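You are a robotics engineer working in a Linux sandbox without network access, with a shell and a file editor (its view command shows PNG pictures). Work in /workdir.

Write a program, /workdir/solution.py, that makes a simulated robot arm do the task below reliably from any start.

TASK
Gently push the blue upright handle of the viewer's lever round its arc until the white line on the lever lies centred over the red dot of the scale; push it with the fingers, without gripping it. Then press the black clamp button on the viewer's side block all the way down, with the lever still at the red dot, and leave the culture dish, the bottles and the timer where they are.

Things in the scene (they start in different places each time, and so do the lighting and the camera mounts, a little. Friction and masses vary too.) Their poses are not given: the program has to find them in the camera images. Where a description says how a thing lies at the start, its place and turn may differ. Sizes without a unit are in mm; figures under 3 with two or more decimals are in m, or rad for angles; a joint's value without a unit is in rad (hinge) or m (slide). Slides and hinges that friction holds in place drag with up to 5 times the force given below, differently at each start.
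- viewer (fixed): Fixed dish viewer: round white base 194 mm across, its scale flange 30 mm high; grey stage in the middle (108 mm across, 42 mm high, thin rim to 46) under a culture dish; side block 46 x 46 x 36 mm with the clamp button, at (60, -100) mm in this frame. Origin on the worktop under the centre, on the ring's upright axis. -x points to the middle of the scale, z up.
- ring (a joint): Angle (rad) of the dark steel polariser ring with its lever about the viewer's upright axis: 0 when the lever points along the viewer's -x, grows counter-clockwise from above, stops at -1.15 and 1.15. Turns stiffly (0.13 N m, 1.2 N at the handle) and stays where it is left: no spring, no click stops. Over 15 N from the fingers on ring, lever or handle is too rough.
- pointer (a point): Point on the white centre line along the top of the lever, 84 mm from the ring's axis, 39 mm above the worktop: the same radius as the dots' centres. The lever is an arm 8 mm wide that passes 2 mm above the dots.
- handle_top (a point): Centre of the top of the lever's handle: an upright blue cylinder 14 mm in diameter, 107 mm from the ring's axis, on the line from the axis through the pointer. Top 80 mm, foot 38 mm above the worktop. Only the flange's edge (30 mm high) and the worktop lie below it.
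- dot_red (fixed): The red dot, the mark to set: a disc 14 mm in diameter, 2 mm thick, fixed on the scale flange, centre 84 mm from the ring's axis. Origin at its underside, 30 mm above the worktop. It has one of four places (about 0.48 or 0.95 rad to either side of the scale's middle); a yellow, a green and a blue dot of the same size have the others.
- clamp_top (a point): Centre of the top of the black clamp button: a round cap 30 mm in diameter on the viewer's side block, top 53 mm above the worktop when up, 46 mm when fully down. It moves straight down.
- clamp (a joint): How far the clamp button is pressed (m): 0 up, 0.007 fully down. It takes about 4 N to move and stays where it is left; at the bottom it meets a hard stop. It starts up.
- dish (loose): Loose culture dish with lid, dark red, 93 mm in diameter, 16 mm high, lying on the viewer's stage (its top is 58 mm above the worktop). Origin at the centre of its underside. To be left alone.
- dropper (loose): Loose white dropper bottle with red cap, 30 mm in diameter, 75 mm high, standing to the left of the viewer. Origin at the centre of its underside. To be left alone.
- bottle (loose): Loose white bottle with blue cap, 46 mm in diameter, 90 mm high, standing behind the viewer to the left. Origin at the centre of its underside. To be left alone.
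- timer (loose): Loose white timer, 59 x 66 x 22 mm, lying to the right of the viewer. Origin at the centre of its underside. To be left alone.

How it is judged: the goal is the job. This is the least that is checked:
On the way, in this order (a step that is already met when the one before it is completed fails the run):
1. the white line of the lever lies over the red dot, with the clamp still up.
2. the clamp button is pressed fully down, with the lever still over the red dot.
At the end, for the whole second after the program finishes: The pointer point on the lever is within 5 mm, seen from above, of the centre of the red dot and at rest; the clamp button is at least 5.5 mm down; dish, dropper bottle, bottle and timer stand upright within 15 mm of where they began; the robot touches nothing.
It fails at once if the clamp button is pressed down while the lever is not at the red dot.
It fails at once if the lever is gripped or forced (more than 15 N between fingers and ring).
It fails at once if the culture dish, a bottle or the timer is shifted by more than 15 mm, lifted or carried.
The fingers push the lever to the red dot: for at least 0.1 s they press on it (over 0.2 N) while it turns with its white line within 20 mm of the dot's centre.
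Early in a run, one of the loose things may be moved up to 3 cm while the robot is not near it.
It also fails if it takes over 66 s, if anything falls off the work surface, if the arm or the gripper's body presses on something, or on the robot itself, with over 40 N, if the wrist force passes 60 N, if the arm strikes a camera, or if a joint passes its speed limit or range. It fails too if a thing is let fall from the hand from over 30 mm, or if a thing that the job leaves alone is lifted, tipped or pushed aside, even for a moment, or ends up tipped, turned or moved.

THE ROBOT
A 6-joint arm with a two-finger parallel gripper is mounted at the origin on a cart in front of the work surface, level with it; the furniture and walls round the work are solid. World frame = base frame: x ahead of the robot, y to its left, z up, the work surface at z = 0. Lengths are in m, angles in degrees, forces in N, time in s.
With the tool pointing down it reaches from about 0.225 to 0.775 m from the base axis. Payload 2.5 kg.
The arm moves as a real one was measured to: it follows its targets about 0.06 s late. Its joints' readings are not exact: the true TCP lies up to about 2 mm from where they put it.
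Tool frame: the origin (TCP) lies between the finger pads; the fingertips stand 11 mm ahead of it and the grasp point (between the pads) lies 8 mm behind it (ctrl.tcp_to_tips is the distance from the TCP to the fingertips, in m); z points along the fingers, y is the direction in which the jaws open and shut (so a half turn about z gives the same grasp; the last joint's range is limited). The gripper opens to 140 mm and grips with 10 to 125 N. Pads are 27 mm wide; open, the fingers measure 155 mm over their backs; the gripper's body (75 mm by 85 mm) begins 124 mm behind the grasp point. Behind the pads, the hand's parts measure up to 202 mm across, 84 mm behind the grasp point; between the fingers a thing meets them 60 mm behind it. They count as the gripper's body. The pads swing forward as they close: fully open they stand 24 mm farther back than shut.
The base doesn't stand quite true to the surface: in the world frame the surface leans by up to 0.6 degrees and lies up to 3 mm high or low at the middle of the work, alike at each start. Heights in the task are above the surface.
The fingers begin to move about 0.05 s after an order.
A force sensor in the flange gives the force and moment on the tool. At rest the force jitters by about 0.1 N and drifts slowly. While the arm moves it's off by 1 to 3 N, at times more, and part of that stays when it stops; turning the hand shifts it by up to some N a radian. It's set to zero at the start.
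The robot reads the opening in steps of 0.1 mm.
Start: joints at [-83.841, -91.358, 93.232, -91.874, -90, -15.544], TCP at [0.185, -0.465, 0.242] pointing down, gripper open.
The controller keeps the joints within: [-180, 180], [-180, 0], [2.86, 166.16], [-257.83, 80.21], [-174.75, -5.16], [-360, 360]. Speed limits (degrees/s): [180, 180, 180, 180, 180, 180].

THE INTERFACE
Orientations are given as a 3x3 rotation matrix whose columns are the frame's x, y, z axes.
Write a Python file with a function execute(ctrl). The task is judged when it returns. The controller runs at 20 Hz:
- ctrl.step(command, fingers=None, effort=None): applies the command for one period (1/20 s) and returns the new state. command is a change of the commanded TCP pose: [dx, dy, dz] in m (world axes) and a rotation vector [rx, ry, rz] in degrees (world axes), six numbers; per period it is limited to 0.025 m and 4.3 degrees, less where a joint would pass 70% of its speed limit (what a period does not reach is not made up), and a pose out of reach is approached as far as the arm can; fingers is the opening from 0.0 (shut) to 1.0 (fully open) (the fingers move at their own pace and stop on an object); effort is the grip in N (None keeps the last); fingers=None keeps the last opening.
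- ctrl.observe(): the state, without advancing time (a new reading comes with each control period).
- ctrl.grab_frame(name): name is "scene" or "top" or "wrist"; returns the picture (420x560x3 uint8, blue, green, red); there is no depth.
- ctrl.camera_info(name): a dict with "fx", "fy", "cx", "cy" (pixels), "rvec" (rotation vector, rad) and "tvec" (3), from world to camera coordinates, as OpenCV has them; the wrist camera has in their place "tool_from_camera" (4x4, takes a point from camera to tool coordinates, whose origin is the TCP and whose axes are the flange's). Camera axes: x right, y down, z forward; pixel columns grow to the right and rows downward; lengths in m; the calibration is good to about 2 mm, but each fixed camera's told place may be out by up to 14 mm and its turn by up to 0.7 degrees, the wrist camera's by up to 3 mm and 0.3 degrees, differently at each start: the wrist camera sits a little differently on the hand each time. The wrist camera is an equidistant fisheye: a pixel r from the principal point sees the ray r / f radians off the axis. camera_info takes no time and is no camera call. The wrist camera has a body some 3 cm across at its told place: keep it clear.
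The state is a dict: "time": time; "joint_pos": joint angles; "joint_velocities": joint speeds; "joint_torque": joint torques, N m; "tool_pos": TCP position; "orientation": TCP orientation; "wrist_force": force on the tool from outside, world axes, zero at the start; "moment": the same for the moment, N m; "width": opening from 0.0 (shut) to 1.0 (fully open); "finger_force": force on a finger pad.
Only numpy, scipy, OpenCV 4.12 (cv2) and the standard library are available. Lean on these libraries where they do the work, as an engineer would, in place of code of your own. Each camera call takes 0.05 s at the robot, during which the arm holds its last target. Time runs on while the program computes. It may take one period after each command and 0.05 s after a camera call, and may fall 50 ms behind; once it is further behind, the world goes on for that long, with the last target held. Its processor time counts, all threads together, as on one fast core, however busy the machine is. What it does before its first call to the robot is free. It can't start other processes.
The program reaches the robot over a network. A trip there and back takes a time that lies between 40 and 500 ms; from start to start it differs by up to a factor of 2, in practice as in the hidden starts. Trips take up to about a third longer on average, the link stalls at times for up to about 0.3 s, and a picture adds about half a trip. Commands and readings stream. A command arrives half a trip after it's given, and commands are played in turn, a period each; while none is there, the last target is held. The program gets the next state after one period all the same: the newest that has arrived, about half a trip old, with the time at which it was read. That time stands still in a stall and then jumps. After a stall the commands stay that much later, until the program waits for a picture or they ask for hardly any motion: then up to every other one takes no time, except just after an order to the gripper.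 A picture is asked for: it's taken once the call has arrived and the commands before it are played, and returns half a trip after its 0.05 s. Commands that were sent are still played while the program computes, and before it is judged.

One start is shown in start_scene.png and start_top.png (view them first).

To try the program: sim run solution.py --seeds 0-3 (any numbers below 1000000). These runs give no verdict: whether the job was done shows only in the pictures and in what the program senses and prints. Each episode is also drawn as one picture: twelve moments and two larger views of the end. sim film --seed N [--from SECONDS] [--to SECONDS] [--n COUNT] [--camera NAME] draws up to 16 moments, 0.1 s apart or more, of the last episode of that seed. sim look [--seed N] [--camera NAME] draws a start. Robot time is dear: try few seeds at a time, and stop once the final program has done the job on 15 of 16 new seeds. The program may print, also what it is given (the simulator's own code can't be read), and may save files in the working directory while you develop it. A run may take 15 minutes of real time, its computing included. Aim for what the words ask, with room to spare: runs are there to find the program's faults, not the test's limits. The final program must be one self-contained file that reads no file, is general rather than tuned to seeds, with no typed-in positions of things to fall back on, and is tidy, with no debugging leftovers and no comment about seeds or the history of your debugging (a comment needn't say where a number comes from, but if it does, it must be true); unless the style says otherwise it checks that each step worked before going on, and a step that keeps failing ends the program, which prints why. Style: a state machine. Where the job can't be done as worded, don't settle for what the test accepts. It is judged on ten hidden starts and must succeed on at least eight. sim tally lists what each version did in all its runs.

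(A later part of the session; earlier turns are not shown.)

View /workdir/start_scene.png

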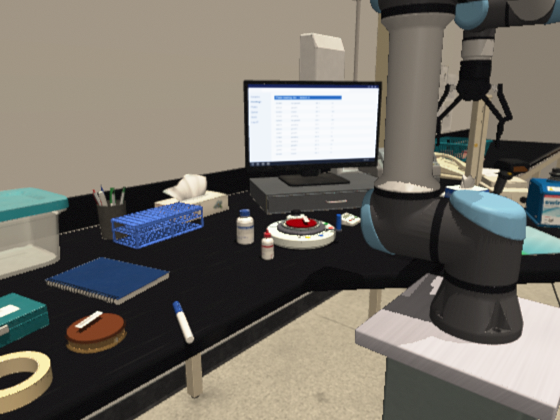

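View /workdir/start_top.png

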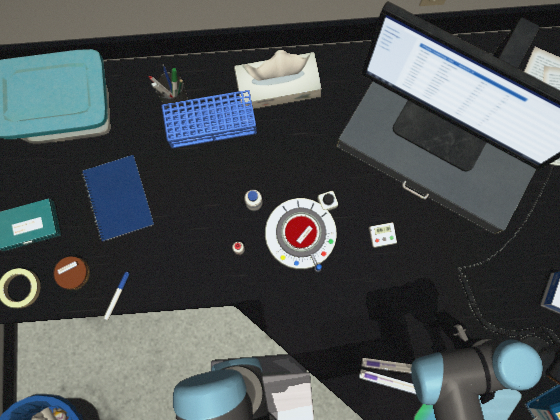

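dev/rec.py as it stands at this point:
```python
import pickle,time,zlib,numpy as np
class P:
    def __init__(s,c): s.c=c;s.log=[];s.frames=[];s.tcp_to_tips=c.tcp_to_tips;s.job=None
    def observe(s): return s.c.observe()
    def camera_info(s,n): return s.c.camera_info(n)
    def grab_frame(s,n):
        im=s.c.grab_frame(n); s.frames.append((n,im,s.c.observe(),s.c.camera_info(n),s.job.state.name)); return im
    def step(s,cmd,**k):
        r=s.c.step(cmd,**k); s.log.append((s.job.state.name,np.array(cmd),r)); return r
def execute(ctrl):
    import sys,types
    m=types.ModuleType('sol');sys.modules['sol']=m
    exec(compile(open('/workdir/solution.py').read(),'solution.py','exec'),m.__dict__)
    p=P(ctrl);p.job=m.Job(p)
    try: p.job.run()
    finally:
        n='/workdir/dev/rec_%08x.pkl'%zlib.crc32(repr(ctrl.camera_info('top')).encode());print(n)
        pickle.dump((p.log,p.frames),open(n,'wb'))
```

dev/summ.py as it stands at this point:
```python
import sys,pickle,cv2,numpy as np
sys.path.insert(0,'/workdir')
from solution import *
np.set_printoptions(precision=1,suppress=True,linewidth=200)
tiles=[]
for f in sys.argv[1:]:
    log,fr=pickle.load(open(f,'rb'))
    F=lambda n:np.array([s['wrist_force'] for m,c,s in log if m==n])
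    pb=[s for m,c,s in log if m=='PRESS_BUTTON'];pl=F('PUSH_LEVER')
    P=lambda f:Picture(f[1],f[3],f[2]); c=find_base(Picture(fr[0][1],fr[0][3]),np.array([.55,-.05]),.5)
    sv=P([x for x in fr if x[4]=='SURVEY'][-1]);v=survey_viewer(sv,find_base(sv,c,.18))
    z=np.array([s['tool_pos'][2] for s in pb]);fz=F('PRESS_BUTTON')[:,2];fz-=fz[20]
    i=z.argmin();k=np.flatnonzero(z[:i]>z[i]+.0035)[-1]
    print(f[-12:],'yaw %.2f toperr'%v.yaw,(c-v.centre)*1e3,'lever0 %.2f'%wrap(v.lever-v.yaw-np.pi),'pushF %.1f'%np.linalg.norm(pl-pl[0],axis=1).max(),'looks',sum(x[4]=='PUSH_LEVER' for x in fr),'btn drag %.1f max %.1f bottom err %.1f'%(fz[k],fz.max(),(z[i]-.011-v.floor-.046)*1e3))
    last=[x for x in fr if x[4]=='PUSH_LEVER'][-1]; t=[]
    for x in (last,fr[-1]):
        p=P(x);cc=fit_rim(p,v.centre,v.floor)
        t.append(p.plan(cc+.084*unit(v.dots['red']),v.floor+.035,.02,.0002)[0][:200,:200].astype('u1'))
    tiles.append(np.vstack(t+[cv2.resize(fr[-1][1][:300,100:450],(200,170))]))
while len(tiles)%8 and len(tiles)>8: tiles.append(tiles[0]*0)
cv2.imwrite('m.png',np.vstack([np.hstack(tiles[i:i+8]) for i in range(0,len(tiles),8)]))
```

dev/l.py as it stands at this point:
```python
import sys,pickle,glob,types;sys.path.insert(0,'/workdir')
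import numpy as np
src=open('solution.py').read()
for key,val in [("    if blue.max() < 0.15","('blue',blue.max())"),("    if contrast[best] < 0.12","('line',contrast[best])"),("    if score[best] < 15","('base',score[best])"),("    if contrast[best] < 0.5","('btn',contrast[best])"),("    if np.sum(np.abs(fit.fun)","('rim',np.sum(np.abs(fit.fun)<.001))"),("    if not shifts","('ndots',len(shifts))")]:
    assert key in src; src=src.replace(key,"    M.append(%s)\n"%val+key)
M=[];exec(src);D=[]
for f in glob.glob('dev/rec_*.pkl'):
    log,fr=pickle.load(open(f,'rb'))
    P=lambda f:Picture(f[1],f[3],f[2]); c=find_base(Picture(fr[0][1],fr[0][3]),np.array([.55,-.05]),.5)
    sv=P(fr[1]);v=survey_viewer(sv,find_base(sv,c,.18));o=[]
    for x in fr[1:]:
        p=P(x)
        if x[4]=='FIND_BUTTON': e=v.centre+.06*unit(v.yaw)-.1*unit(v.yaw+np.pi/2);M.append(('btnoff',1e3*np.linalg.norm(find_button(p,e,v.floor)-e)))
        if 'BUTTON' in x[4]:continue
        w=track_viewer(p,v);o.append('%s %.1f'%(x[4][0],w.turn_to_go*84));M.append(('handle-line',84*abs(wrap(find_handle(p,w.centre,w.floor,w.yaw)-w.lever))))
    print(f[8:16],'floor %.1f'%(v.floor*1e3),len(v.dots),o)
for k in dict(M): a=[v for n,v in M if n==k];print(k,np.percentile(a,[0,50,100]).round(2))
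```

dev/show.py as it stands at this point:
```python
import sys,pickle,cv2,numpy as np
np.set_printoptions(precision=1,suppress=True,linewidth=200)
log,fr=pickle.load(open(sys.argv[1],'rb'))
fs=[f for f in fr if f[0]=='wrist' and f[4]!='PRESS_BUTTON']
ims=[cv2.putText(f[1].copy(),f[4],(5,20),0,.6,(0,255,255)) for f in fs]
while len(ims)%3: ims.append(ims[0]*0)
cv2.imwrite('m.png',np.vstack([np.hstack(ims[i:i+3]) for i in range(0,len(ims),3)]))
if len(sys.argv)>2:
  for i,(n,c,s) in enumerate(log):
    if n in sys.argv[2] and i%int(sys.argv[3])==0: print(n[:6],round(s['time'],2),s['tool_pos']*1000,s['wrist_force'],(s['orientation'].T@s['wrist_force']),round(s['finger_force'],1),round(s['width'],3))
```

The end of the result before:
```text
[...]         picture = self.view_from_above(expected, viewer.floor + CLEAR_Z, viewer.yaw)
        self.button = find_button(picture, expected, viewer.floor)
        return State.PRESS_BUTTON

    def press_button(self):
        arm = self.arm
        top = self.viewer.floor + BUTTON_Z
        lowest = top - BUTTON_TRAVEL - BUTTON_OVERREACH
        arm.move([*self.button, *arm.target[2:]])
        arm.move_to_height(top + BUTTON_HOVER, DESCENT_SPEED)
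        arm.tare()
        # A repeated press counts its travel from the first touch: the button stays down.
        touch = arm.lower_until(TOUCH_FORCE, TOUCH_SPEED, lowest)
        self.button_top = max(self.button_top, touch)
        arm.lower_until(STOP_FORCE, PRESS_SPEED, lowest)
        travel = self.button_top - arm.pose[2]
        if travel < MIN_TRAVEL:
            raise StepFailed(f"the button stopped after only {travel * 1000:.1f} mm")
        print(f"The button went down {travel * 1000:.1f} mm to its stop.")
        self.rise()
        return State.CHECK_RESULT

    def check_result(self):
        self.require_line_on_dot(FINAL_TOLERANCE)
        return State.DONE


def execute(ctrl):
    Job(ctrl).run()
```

```bash
cd /workdir; md5sum solution.py; sim run dev/rec.py --seeds 100-107 | tee dev/out | grep -v -e drawn -e pkl; python3 dev/summ.py $(grep -o '/workdir/dev/rec_.*pkl' dev/out)
```

View /workdir/m.png

```text
043e587c0861f58ff4f5acedcdb06b7b  solution.py
seed 100: ran (30.75 s, 0.57 s of it while the program computed)
  peaks (forces smoothed over 0.04 s; joint_speed as a share of its limit): {'wrist_N': 33.06, 'joint_speed': 0.29}
  printed:
    Viewer at [ 0.559  -0.0593], worktop at 0.0010; the lever has +0.52 rad to go.
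    CHECK_LEVER: the white line is 0.2 mm from the red dot's centre.
    The button went down 7.5 mm to its stop.
    CHECK_RESULT: the white line is 0.1 mm from the red dot's centre.
    Done after 29.4 s.
seed 101: ran (31.84 s, 0.47 s of it while the program computed)
  peaks (forces smoothed over 0.04 s; joint_speed as a share of its limit): {'wrist_N': 32.66, 'joint_speed': 0.3}
  printed:
    Viewer at [ 0.5107 -0.1473], worktop at 0.0015; the lever has +0.66 rad to go.
    CHECK_LEVER: the white line is 0.3 mm from the red dot's centre.
    The button went down 7.4 mm to its stop.
    CHECK_RESULT: the white line is 0.4 mm from the red dot's centre.
    Done after 30.5 s.
seed 102: ran (32.35 s, 0.43 s of it while the program computed)
  peaks (forces smoothed over 0.04 s; joint_speed as a share of its limit): {'wrist_N': 31.13, 'joint_speed': 0.3}
  printed:
    Viewer at [ 0.5857 -0.0667], worktop at -0.0008; the lever has +0.90 rad to go.
    CHECK_LEVER: the white line is 0.4 mm from the red dot's centre.
    The button went down 7.6 mm to its stop.
    CHECK_RESULT: the white line is 0.4 mm from the red dot's centre.
    Done after 31.0 s.
seed 103: ran (32.49 s, 0.54 s of it while the program computed)
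  peaks (forces smoothed over 0.04 s; joint_speed as a share of its limit): {'wrist_N': 32.65, 'joint_speed': 0.27}
  printed:
    Viewer at [ 0.5574 -0.0559], worktop at 0.0008; the lever has +0.65 rad to go.
    CHECK_LEVER: the white line is 0.1 mm from the red dot's centre.
    The button went down 7.7 mm to its stop.
    CHECK_RESULT: the white line is 0.1 mm from the red dot's centre.
    Done after 31.0 s.
seed 104: ran (33.67 s, 0.53 s of it while the program computed)
  peaks (forces smoothed over 0.04 s; joint_speed as a share of its limit): {'wrist_N': 32.23, 'joint_speed': 0.3}
  printed:
    Viewer at [ 0.5567 -0.0503], worktop at 0.0013; the lever has -1.03 rad to go.
    CHECK_LEVER: the white line is 0.1 mm from the red dot's centre.
    The button went down 7.6 mm to its stop.
    CHECK_RESULT: the white line is 0.2 mm from the red dot's centre.
    Done after 32.3 s.
seed 105: ran (33.02 s, 0.74 s of it while the program computed)
  peaks (forces smoothed over 0.04 s; joint_speed as a share of its limit): {'wrist_N': 32.37, 'joint_speed': 0.31}
  printed:
    Viewer at [ 0.5457 -0.0244], worktop at 0.0016; the lever has +0.77 rad to go.
    CHECK_LEVER: the white line is 0.2 mm from the red dot's centre.
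    The button went down 7.5 mm to its stop.
    CHECK_RESULT: the white line is 0.1 mm from the red dot's centre.
    Done after 31.6 s.
seed 106: ran (33.54 s, 0.77 s of it while the program computed)
  peaks (forces smoothed over 0.04 s; joint_speed as a share of its limit): {'wrist_N': 32.16, 'joint_speed': 0.3}
  printed:
    Viewer at [ 0.5842 -0.1883], worktop at 0.0023; the lever has +0.98 rad to go.
    CHECK_LEVER: the white line is 0.2 mm from the red dot's centre.
    The button went down 7.6 mm to its stop.
    CHECK_RESULT: the white line is 0.1 mm from the red dot's centre.
    Done after 32.2 s.
seed 107: ran (30.51 s, 0.47 s of it while the program computed)
  peaks (forces smoothed over 0.04 s; joint_speed as a share of its limit): {'wrist_N': 33.0, 'joint_speed': 0.28}
  printed:
    Viewer at [ 0.5714 -0.0677], worktop at 0.0007; the lever has +0.47 rad to go.
    CHECK_LEVER: the white line is 0.1 mm from the red dot's centre.
    The button went down 7.5 mm to its stop.
    CHECK_RESULT: the white line is 0.0 mm from the red dot's centre.
    Done after 29.1 s.
8 run
7a7028d0.pkl yaw -0.23 toperr [ -2.  -19.7] lever0 -0.04 pushF 6.8 looks 3 btn drag 6.1 max 30.2 bottom err 1.4
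f3e9a447.pkl yaw -0.37 toperr [ 4.3 -3.7] lever0 -0.18 pushF 6.6 looks 4 btn drag 6.3 max 30.2 bottom err 1.0
deffb948.pkl yaw -0.18 toperr [16.3 11.7] lever0 0.04 pushF 7.1 looks 3 btn drag 11.5 max 28.0 bottom err 3.5
4dbb6cf7.pkl yaw 0.29 toperr [ 5.6 27.9] lever0 -0.17 pushF 9.7 looks 4 btn drag 12.2 max 29.6 bottom err 1.8
3452229e.pkl yaw -0.04 toperr [-14.7   7.3] lever0 0.08 pushF 3.1 looks 3 btn drag 11.3 max 29.2 bottom err 1.2
e3f7298c.pkl yaw -0.80 toperr [14.3 23.4] lever0 0.18 pushF 3.9 looks 3 btn drag 6.1 max 29.5 bottom err 0.4
a1b1a8e1.pkl yaw -0.32 toperr [-0.2 -7.8] lever0 -0.03 pushF 3.3 looks 3 btn drag 8.9 max 29.5 bottom err 0.7
63e977dd.pkl yaw -0.11 toperr [ -2.4 -14.3] lever0 0.01 pushF 8.1 looks 3 btn drag 5.5 max 29.9 bottom err 1.9
```

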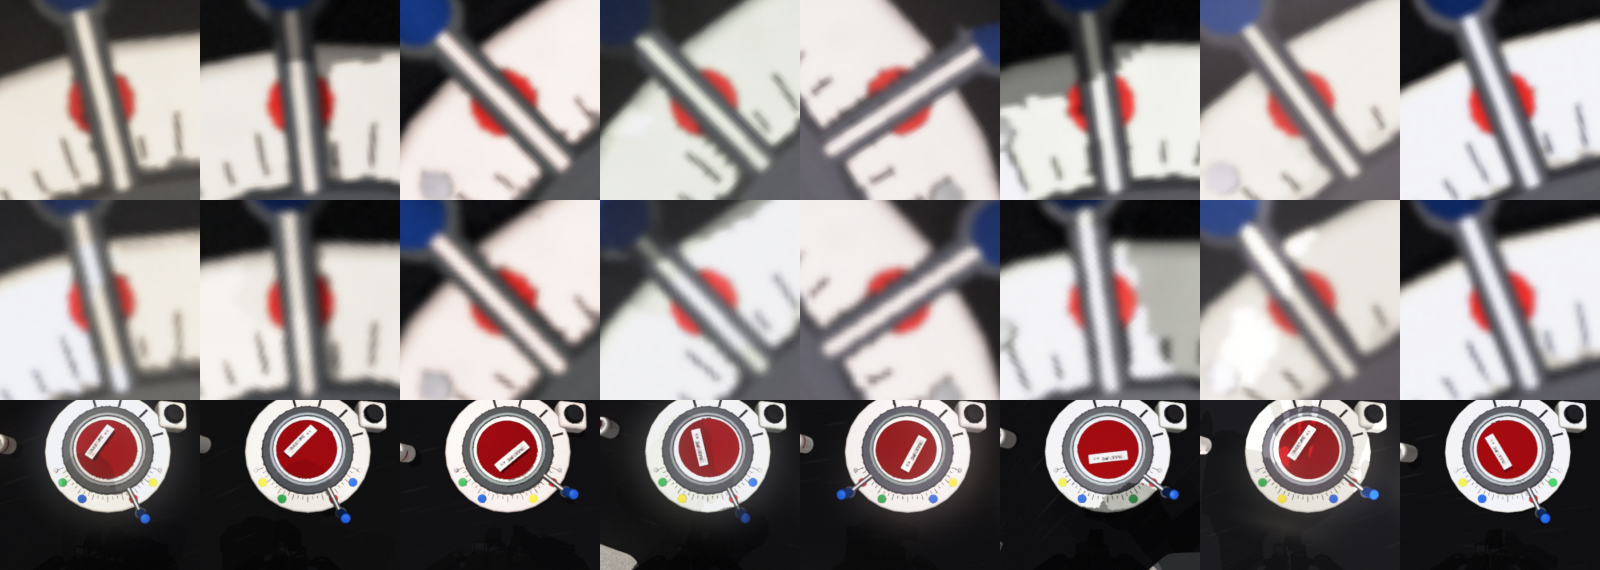

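```bash
cd /workdir; python3 dev/l.py | tail -8; for r in 4dbb6cf7 63e977dd; do python3 dev/show.py dev/rec_$r.pkl PUSH_LEVER 5; echo; done
```

```text
base [ 88.16 134.36 159.77]
rim [165. 190. 229.]
blue [0.47 0.95 0.97]
line [0.21 0.65 0.98]
ndots [3. 3. 4.]
handle-line [0.01 0.29 2.14]
btn [0.93 1.22 1.49]
btnoff [0.5 1.5 2.5]
PUSH_L 8.22 [450.9 -41.5  73.8] [-0.4  1.5  0.7] [-0.4 -1.5 -0.7] 0.0 0.0
PUSH_L 8.47 [450.7 -42.8  73.8] [-0.9  1.8  0.8] [-0.9 -1.8 -0.8] 0.0 0.0
PUSH_L 8.72 [450.2 -48.2  73.8] [-1.3  2.1  0.2] [-1.2 -2.2 -0.2] 0.0 0.0
PUSH_L 8.97 [449.9 -53.7  73.8] [-2.   8.8  2.8] [-1.  -9.  -2.8] 3.0 -0.0
PUSH_L 9.22 [450.1 -59.9  73.8] [-0.8  8.9  1.6] [ 0.8 -8.9 -1.6] 3.0 -0.0
PUSH_L 9.47 [450.6 -66.1  73.8] [-0.6  8.5  1.6] [ 1.4 -8.4 -1.6] 3.0 -0.0
PUSH_L 9.72 [451.4 -72.2  73.8] [-0.8  9.3  1.8] [ 1.9 -9.2 -1.7] 3.0 -0.0
PUSH_L 9.97 [452.7 -78.3  73.8] [-0.4  9.1  2.8] [ 2.8 -8.7 -2.7] 2.9 -0.0
PUSH_L 10.22 [454.2 -84.3  73.8] [-0.8  9.5  2.5] [ 3.1 -9.  -2.5] 2.9 -0.0
PUSH_L 10.47 [456.1 -90.2  73.9] [-0.4  9.6  2.4] [ 4.  -8.7 -2.4] 2.9 -0.0
PUSH_L 10.72 [458.3 -96.   73.9] [-0.3 10.   2.5] [ 4.8 -8.8 -2.5] 2.9 -0.0
PUSH_L 10.97 [ 460.8 -101.7   73.8] [-1.6  9.   2.8] [ 3.6 -8.4 -2.8] 2.9 -0.0
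PUSH_L 11.22 [ 463.5 -107.2   73.8] [-2.3  9.6  3. ] [ 3.9 -9.1 -3. ] 2.9 -0.0
PUSH_L 11.47 [ 465.5 -110.7   73.8] [-2.1  9.6  2.9] [ 4.4 -8.8 -2.9] 2.9 -0.0
PUSH_L 11.72 [ 465.8 -111.1   73.8] [-2.4  9.6  2.5] [ 4.2 -9.  -2.5] 2.8 -0.0
PUSH_L 12.23 [ 465.8 -111.1   73.8] [-2.3  9.5  2.5] [ 4.2 -8.8 -2.5] 2.8 -0.0
PUSH_L 12.48 [ 466.1 -111.5   73.8] [-2.3 10.   2.9] [ 4.6 -9.2 -2.8] 2.9 -0.0
PUSH_L 12.73 [ 467.2 -113.3   73.8] [-2.6  9.5  2.7] [ 4.3 -8.9 -2.6] 2.9 -0.0
PUSH_L 12.98 [ 468.5 -115.4   73.8] [-2.4 10.   2.7] [ 4.9 -9.1 -2.7] 2.9 -0.0
PUSH_L 13.23 [ 469.8 -117.1   73.8] [-2.6 10.3  3.1] [ 5.1 -9.4 -3.1] 2.8 -0.0
PUSH_L 13.48 [ 470.1 -117.6   73.8] [-2.9  9.8  3.2] [ 4.6 -9.1 -3.2] 2.8 -0.0
PUSH_L 13.88 [ 470.1 -117.6   73.8] [-2.9  9.7  3.6] [ 4.6 -9.1 -3.6] 2.8 -0.0
PUSH_L 14.13 [ 470.5 -118.1   73.8] [-2.8  9.6  3. ] [ 4.6 -8.9 -3. ] 2.8 -0.0
PUSH_L 14.32 [ 471.  -118.9   73.7] [-3.3  9.8  2.9] [ 4.4 -9.4 -2.9] 2.8 -0.0
PUSH_L 14.82 [ 471.  -119.    73.7] [-4.   9.4  2.9] [ 3.7 -9.5 -2.9] 2.8 -0.0
PUSH_L 15.07 [ 471.3 -119.4   73.7] [-3.   9.3  2.9] [ 4.4 -8.8 -2.9] 2.8 -0.0
PUSH_L 15.47 [ 471.3 -119.4   73.7] [-3.2  9.3  2.8] [ 4.2 -8.9 -2.8] 2.8 -0.0
PUSH_L 15.72 [ 468.6 -116.4   73.8] [-1.4  1.5  0.1] [-0.  -2.1 -0.1] 0.0 -0.0
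PUSH_L 15.97 [ 464.7 -110.2   73.8] [-1.5  1.5 -0.1] [-0.3 -2.1  0.1] 0.0 -0.0
PUSH_L 16.23 [ 464.5 -110.1   78.4] [-2.1  2.4 -1. ] [-0.2 -3.1  1. ] 0.0 -0.0
PUSH_L 16.48 [ 464.6 -110.2  102.7] [-2.1  1.6 -0.4] [-0.7 -2.6  0.4] 0.0 -0.0
PUSH_L 16.73 [ 464.8 -110.3  124.3] [-2.4  2.2 -0.3] [-0.6 -3.2  0.3] 0.0 -0.0

PUSH_L 7.97 [469.5 -31.3  73.6] [1.5 2.  0.7] [ 1.  -2.3 -0.7] 0.0 0.0
PUSH_L 8.22 [469.1 -32.6  73.7] [1.3 1.9 0.3] [ 0.9 -2.1 -0.3] 0.0 0.0
PUSH_L 8.47 [467.4 -37.8  73.7] [1.6 2.4 0.7] [ 1.2 -2.6 -0.7] 0.0 0.0
PUSH_L 8.72 [466.  -43.3  73.6] [1.8 8.5 1.2] [ 1.  -8.6 -1.2] 2.8 -0.0
PUSH_L 8.97 [464.8 -49.3  73.6] [2.1 8.1 1.5] [ 1.9 -8.2 -1.5] 2.8 -0.0
PUSH_L 9.22 [463.9 -55.5  73.6] [1.7 8.4 1. ] [ 1.9 -8.4 -1. ] 2.8 -0.0
PUSH_L 9.47 [463.5 -61.7  73.6] [2.  9.1 1.8] [ 2.8 -8.9 -1.8] 2.8 -0.0
PUSH_L 9.72 [463.3 -68.   73.7] [1.1 8.9 2.3] [ 2.3 -8.6 -2.3] 2.8 -0.0
PUSH_L 9.97 [463.6 -74.2  73.7] [1.1 8.9 2.5] [ 2.9 -8.5 -2.5] 2.8 -0.0
PUSH_L 10.22 [464.2 -80.3  73.7] [1.4 9.1 2.3] [ 3.6 -8.4 -2.3] 2.8 -0.0
PUSH_L 10.47 [464.6 -83.5  73.7] [0.5 8.8 2.3] [ 3.  -8.3 -2.3] 2.7 -0.0
PUSH_L 10.72 [464.7 -83.7  73.7] [1.  8.9 2.6] [ 3.5 -8.3 -2.6] 2.7 -0.0
PUSH_L 11.19 [464.7 -83.7  73.7] [0.7 9.2 2.8] [ 3.3 -8.6 -2.7] 2.7 -0.0
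PUSH_L 11.44 [464.8 -84.5  73.7] [0.9 9.3 2.5] [ 3.6 -8.6 -2.5] 2.7 -0.0
PUSH_L 11.69 [465.2 -86.8  73.7] [0.6 9.2 2.9] [ 3.5 -8.6 -2.9] 2.7 -0.0
PUSH_L 11.94 [465.7 -89.2  73.7] [0.8 9.5 3.2] [ 3.9 -8.7 -3.2] 2.7 -0.0
PUSH_L 12.19 [466.  -90.8  73.7] [0.5 9.7 3. ] [ 3.9 -8.9 -3. ] 2.7 -0.0
PUSH_L 12.44 [466.1 -90.9  73.7] [0.6 9.3 3.3] [ 3.8 -8.5 -3.3] 2.7 -0.0
PUSH_L 12.86 [466.1 -91.   73.7] [0.8 9.4 2.9] [ 4.  -8.6 -2.8] 2.7 -0.0
PUSH_L 13.11 [466.4 -92.3  73.7] [0.7 9.1 3.2] [ 3.9 -8.2 -3.1] 2.7 -0.0
PUSH_L 13.36 [466.5 -92.7  73.7] [0.9 9.6 3.3] [ 4.3 -8.6 -3.2] 2.7 -0.0
PUSH_L 13.82 [466.5 -92.4  73.7] [1.9 6.5 1.8] [ 4.1 -5.4 -1.7] 1.3 -0.0
PUSH_L 14.07 [464.5 -84.5  73.6] [ 1.   2.6 -0.5] [ 1.7 -2.2  0.5] 0.0 -0.0
PUSH_L 14.32 [464.1 -81.4  73.9] [ 0.6  2.5 -0.3] [ 1.2 -2.3  0.3] 0.0 -0.0
PUSH_L 14.57 [464.  -81.4  85.9] [ 0.6  3.3 -0.8] [ 1.4 -3.   0.8] 0.0 -0.0
PUSH_L 14.82 [464.2 -81.5 112.7] [ 0.3  3.8 -0.7] [ 1.3 -3.6  0.7] 0.0 -0.0
```

```bash
cd /workdir; md5sum solution.py; sim run solution.py --seeds 108-115 | tee dev/out2; python3 - <<'E'
import re,cv2,numpy as np
f=re.findall(r'picture: (\S+)',open('dev/out2').read())
t=[cv2.resize(cv2.imread(x)[675:],(900,338),interpolation=cv2.INTER_AREA) for x in f]
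cv2.imwrite('m.png',np.vstack([np.hstack(t[i:i+2]) for i in range(0,8,2)]))
E
sim tally
```

View /workdir/m.png

```text
043e587c0861f58ff4f5acedcdb06b7b  solution.py
seed 108: ran (29.28 s, 0.32 s of it while the program computed)
  peaks (forces smoothed over 0.04 s; joint_speed as a share of its limit): {'wrist_N': 32.33, 'joint_speed': 0.24}
  printed:
    Viewer at [ 0.5878 -0.0071], worktop at -0.0008; the lever has -0.32 rad to go.
    CHECK_LEVER: the white line is 0.3 mm from the red dot's centre.
    The button went down 7.5 mm to its stop.
    CHECK_RESULT: the white line is 0.4 mm from the red dot's centre.
    Done after 27.9 s.
seed 109: ran (29.72 s, 0.23 s of it while the program computed)
  peaks (forces smoothed over 0.04 s; joint_speed as a share of its limit): {'wrist_N': 32.63, 'joint_speed': 0.29}
  printed:
    Viewer at [ 0.5747 -0.037 ], worktop at 0.0009; the lever has +0.38 rad to go.
    CHECK_LEVER: the white line is 0.3 mm from the red dot's centre.
    The button went down 7.5 mm to its stop.
    CHECK_RESULT: the white line is 0.2 mm from the red dot's centre.
    Done after 28.4 s.
seed 110: ran (30.93 s, 0.52 s of it while the program computed)
  peaks (forces smoothed over 0.04 s; joint_speed as a share of its limit): {'wrist_N': 31.19, 'joint_speed': 0.28}
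  printed:
    Viewer at [ 0.5931 -0.0285], worktop at 0.0026; the lever has +0.49 rad to go.
    CHECK_LEVER: the white line is 0.2 mm from the red dot's centre.
    The button went down 7.5 mm to its stop.
    CHECK_RESULT: the white line is 0.3 mm from the red dot's centre.
    Done after 29.6 s.
seed 111: ran (31.19 s, 0.36 s of it while the program computed)
  peaks (forces smoothed over 0.04 s; joint_speed as a share of its limit): {'wrist_N': 31.36, 'joint_speed': 0.28}
  printed:
    Viewer at [ 0.5871 -0.0676], worktop at 0.0006; the lever has +0.63 rad to go.
    CHECK_LEVER: the white line is 0.1 mm from the red dot's centre.
    The button went down 7.6 mm to its stop.
    CHECK_RESULT: the white line is 0.2 mm from the red dot's centre.
    Done after 29.8 s.
seed 112: ran (30.62 s, 0.53 s of it while the program computed)
  peaks (forces smoothed over 0.04 s; joint_speed as a share of its limit): {'wrist_N': 33.86, 'joint_speed': 0.27}
  printed:
    Viewer at [0.5471 0.032 ], worktop at 0.0005; the lever has -0.37 rad to go.
    CHECK_LEVER: the white line is 0.0 mm from the red dot's centre.
    The button went down 7.4 mm to its stop.
    CHECK_RESULT: the white line is 0.0 mm from the red dot's centre.
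    Done after 29.3 s.
seed 113: ran (32.11 s, 0.47 s of it while the program computed)
  peaks (forces smoothed over 0.04 s; joint_speed as a share of its limit): {'wrist_N': 31.88, 'joint_speed': 0.3}
  printed:
    Viewer at [ 0.5296 -0.1003], worktop at 0.0015; the lever has +0.76 rad to go.
    CHECK_LEVER: the white line is 0.6 mm from the red dot's centre.
    The button went down 7.7 mm to its stop.
    CHECK_RESULT: the white line is 0.6 mm from the red dot's centre.
    Done after 30.8 s.
seed 114: ran (32.72 s, 0.28 s of it while the program computed)
  peaks (forces smoothed over 0.04 s; joint_speed as a share of its limit): {'wrist_N': 31.55, 'joint_speed': 0.27}
  printed:
    Viewer at [ 0.5651 -0.1876], worktop at -0.0002; the lever has +0.98 rad to go.
    CHECK_LEVER: the white line is 0.2 mm from the red dot's centre.
    The button went down 7.7 mm to its stop.
    CHECK_RESULT: the white line is 0.3 mm from the red dot's centre.
    Done after 31.3 s.
seed 115: ran (33.11 s, 0.32 s of it while the program computed)
  peaks (forces smoothed over 0.04 s; joint_speed as a share of its limit): {'wrist_N': 31.53, 'joint_speed': 0.29}
  printed:
    Viewer at [ 0.6078 -0.0996], worktop at -0.0014; the lever has -1.11 rad to go.
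    CHECK_LEVER: the white line is 0.1 mm from the red dot's centre.
    The button went down 7.7 mm to its stop.
    CHECK_RESULT: the white line is 0.1 mm from the red dot's centre.
    Done after 31.8 s.
seed 108 drawn, picture: /workdir/pics/film_24_108.png
seed 109 drawn, picture: /workdir/pics/film_24_109.png
seed 110 drawn, picture: /workdir/pics/film_24_110.png
seed 111 drawn, picture: /workdir/pics/film_24_111.png
seed 112 drawn, picture: /workdir/pics/film_24_112.png
seed 113 drawn, picture: /workdir/pics/film_24_113.png
seed 114 drawn, picture: /workdir/pics/film_24_114.png
seed 115 drawn, picture: /workdir/pics/film_24_115.png
8 run
version 1, dev/p0.py: 1 runs, on seeds 1; peak wrist force 0 N, highest fall 0 mm, largest shift of a thing to be left alone 0 mm
version 2, dev/p1.py: 1 runs, on seeds 1; peak wrist force 1 N, highest fall 0 mm, largest shift of a thing to be left alone 0 mm
version 3, dev/rec.py: 13 runs, on seeds 1-5,100-107; peak wrist force 34 N, highest fall 0 mm, largest shift of a thing to be left alone 0 mm
version 4, dev/fault.py: 1 runs, on seeds 6; peak wrist force 33 N, highest fall 0 mm, largest shift of a thing to be left alone 0 mm
version 5, solution.py as it stands: 8 runs, on seeds 108-115; peak wrist force 34 N, highest fall 0 mm, largest shift of a thing to be left alone 0 mm
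```

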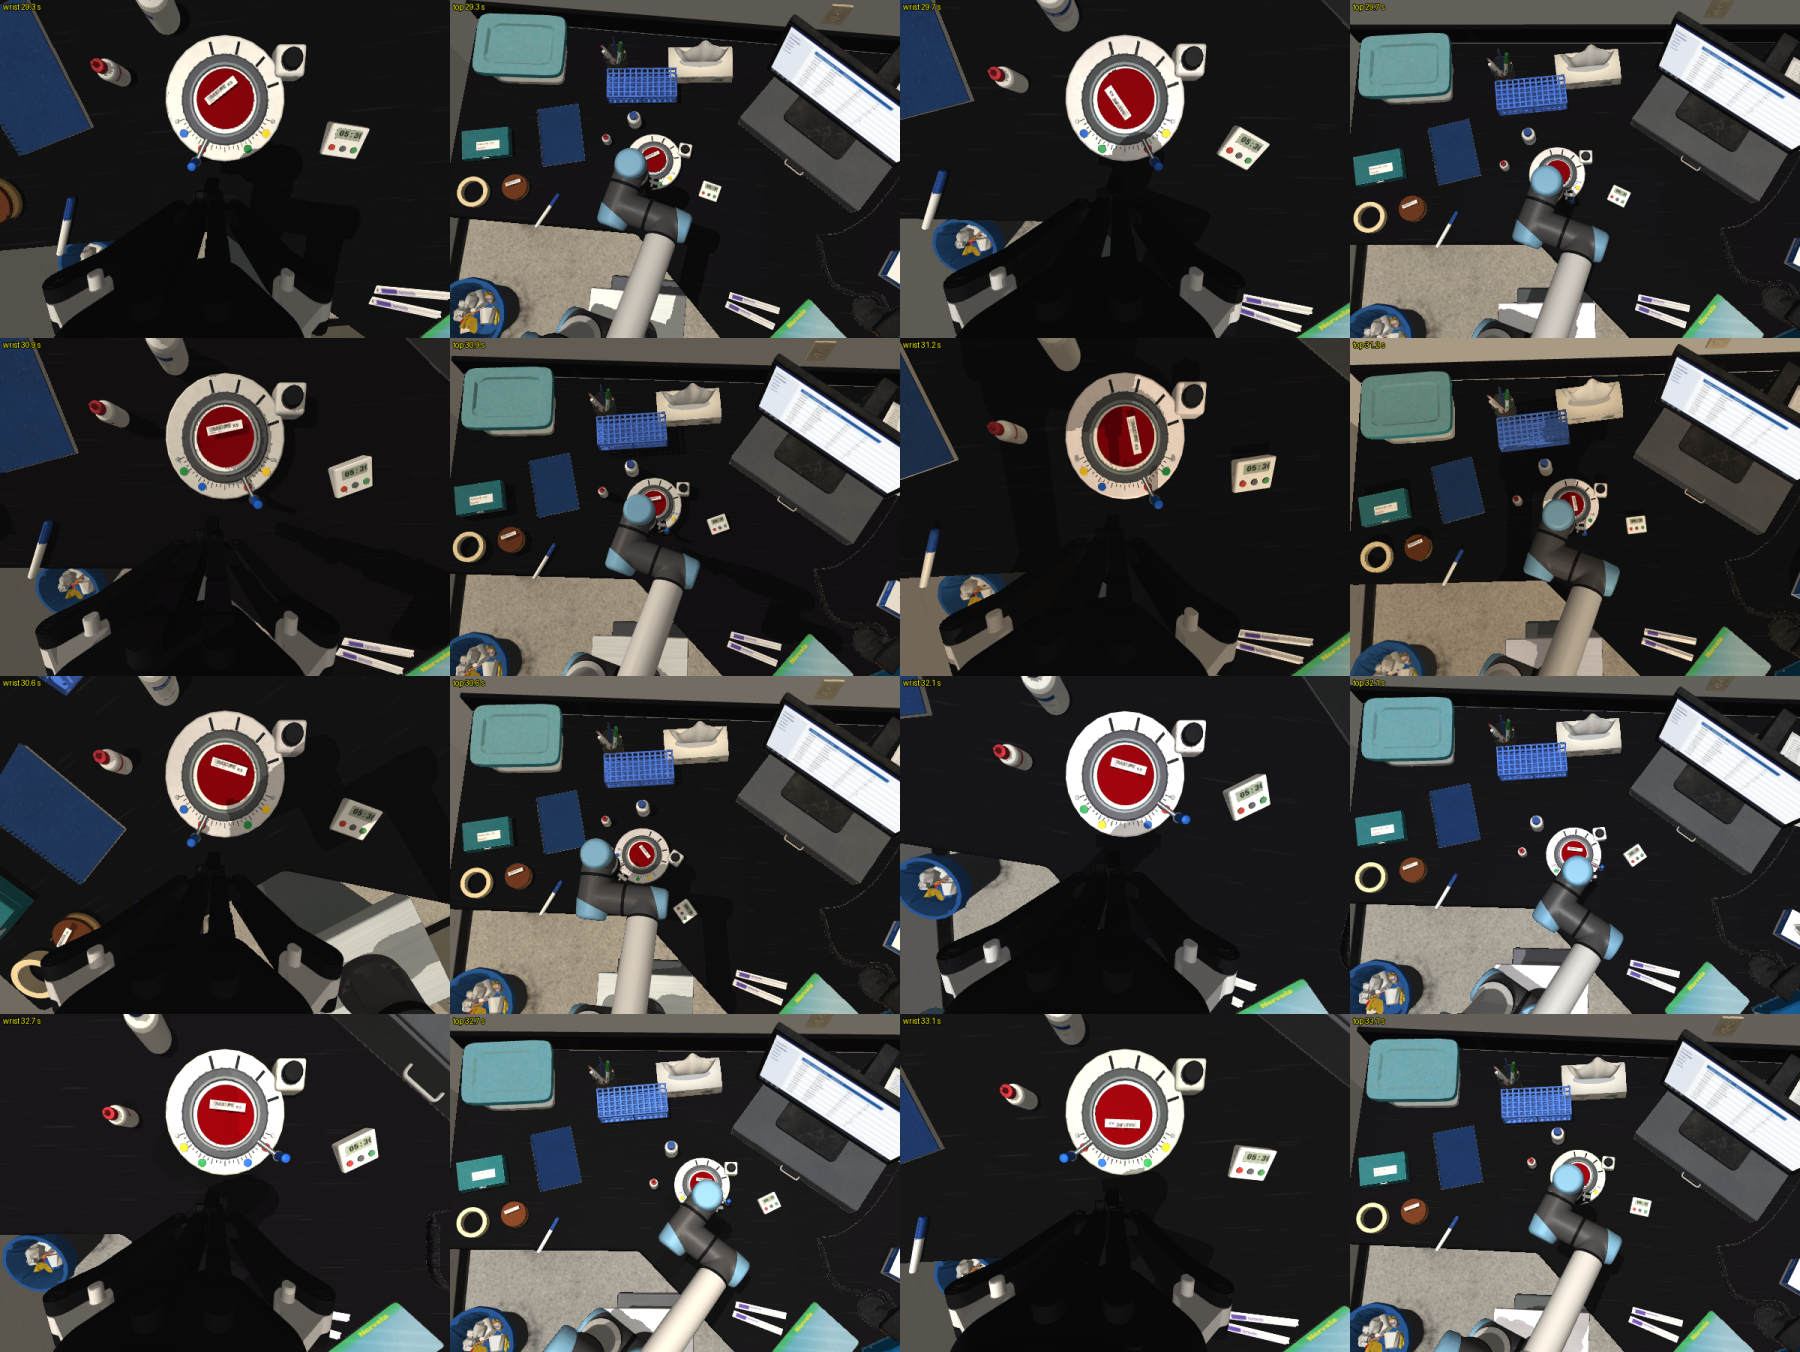

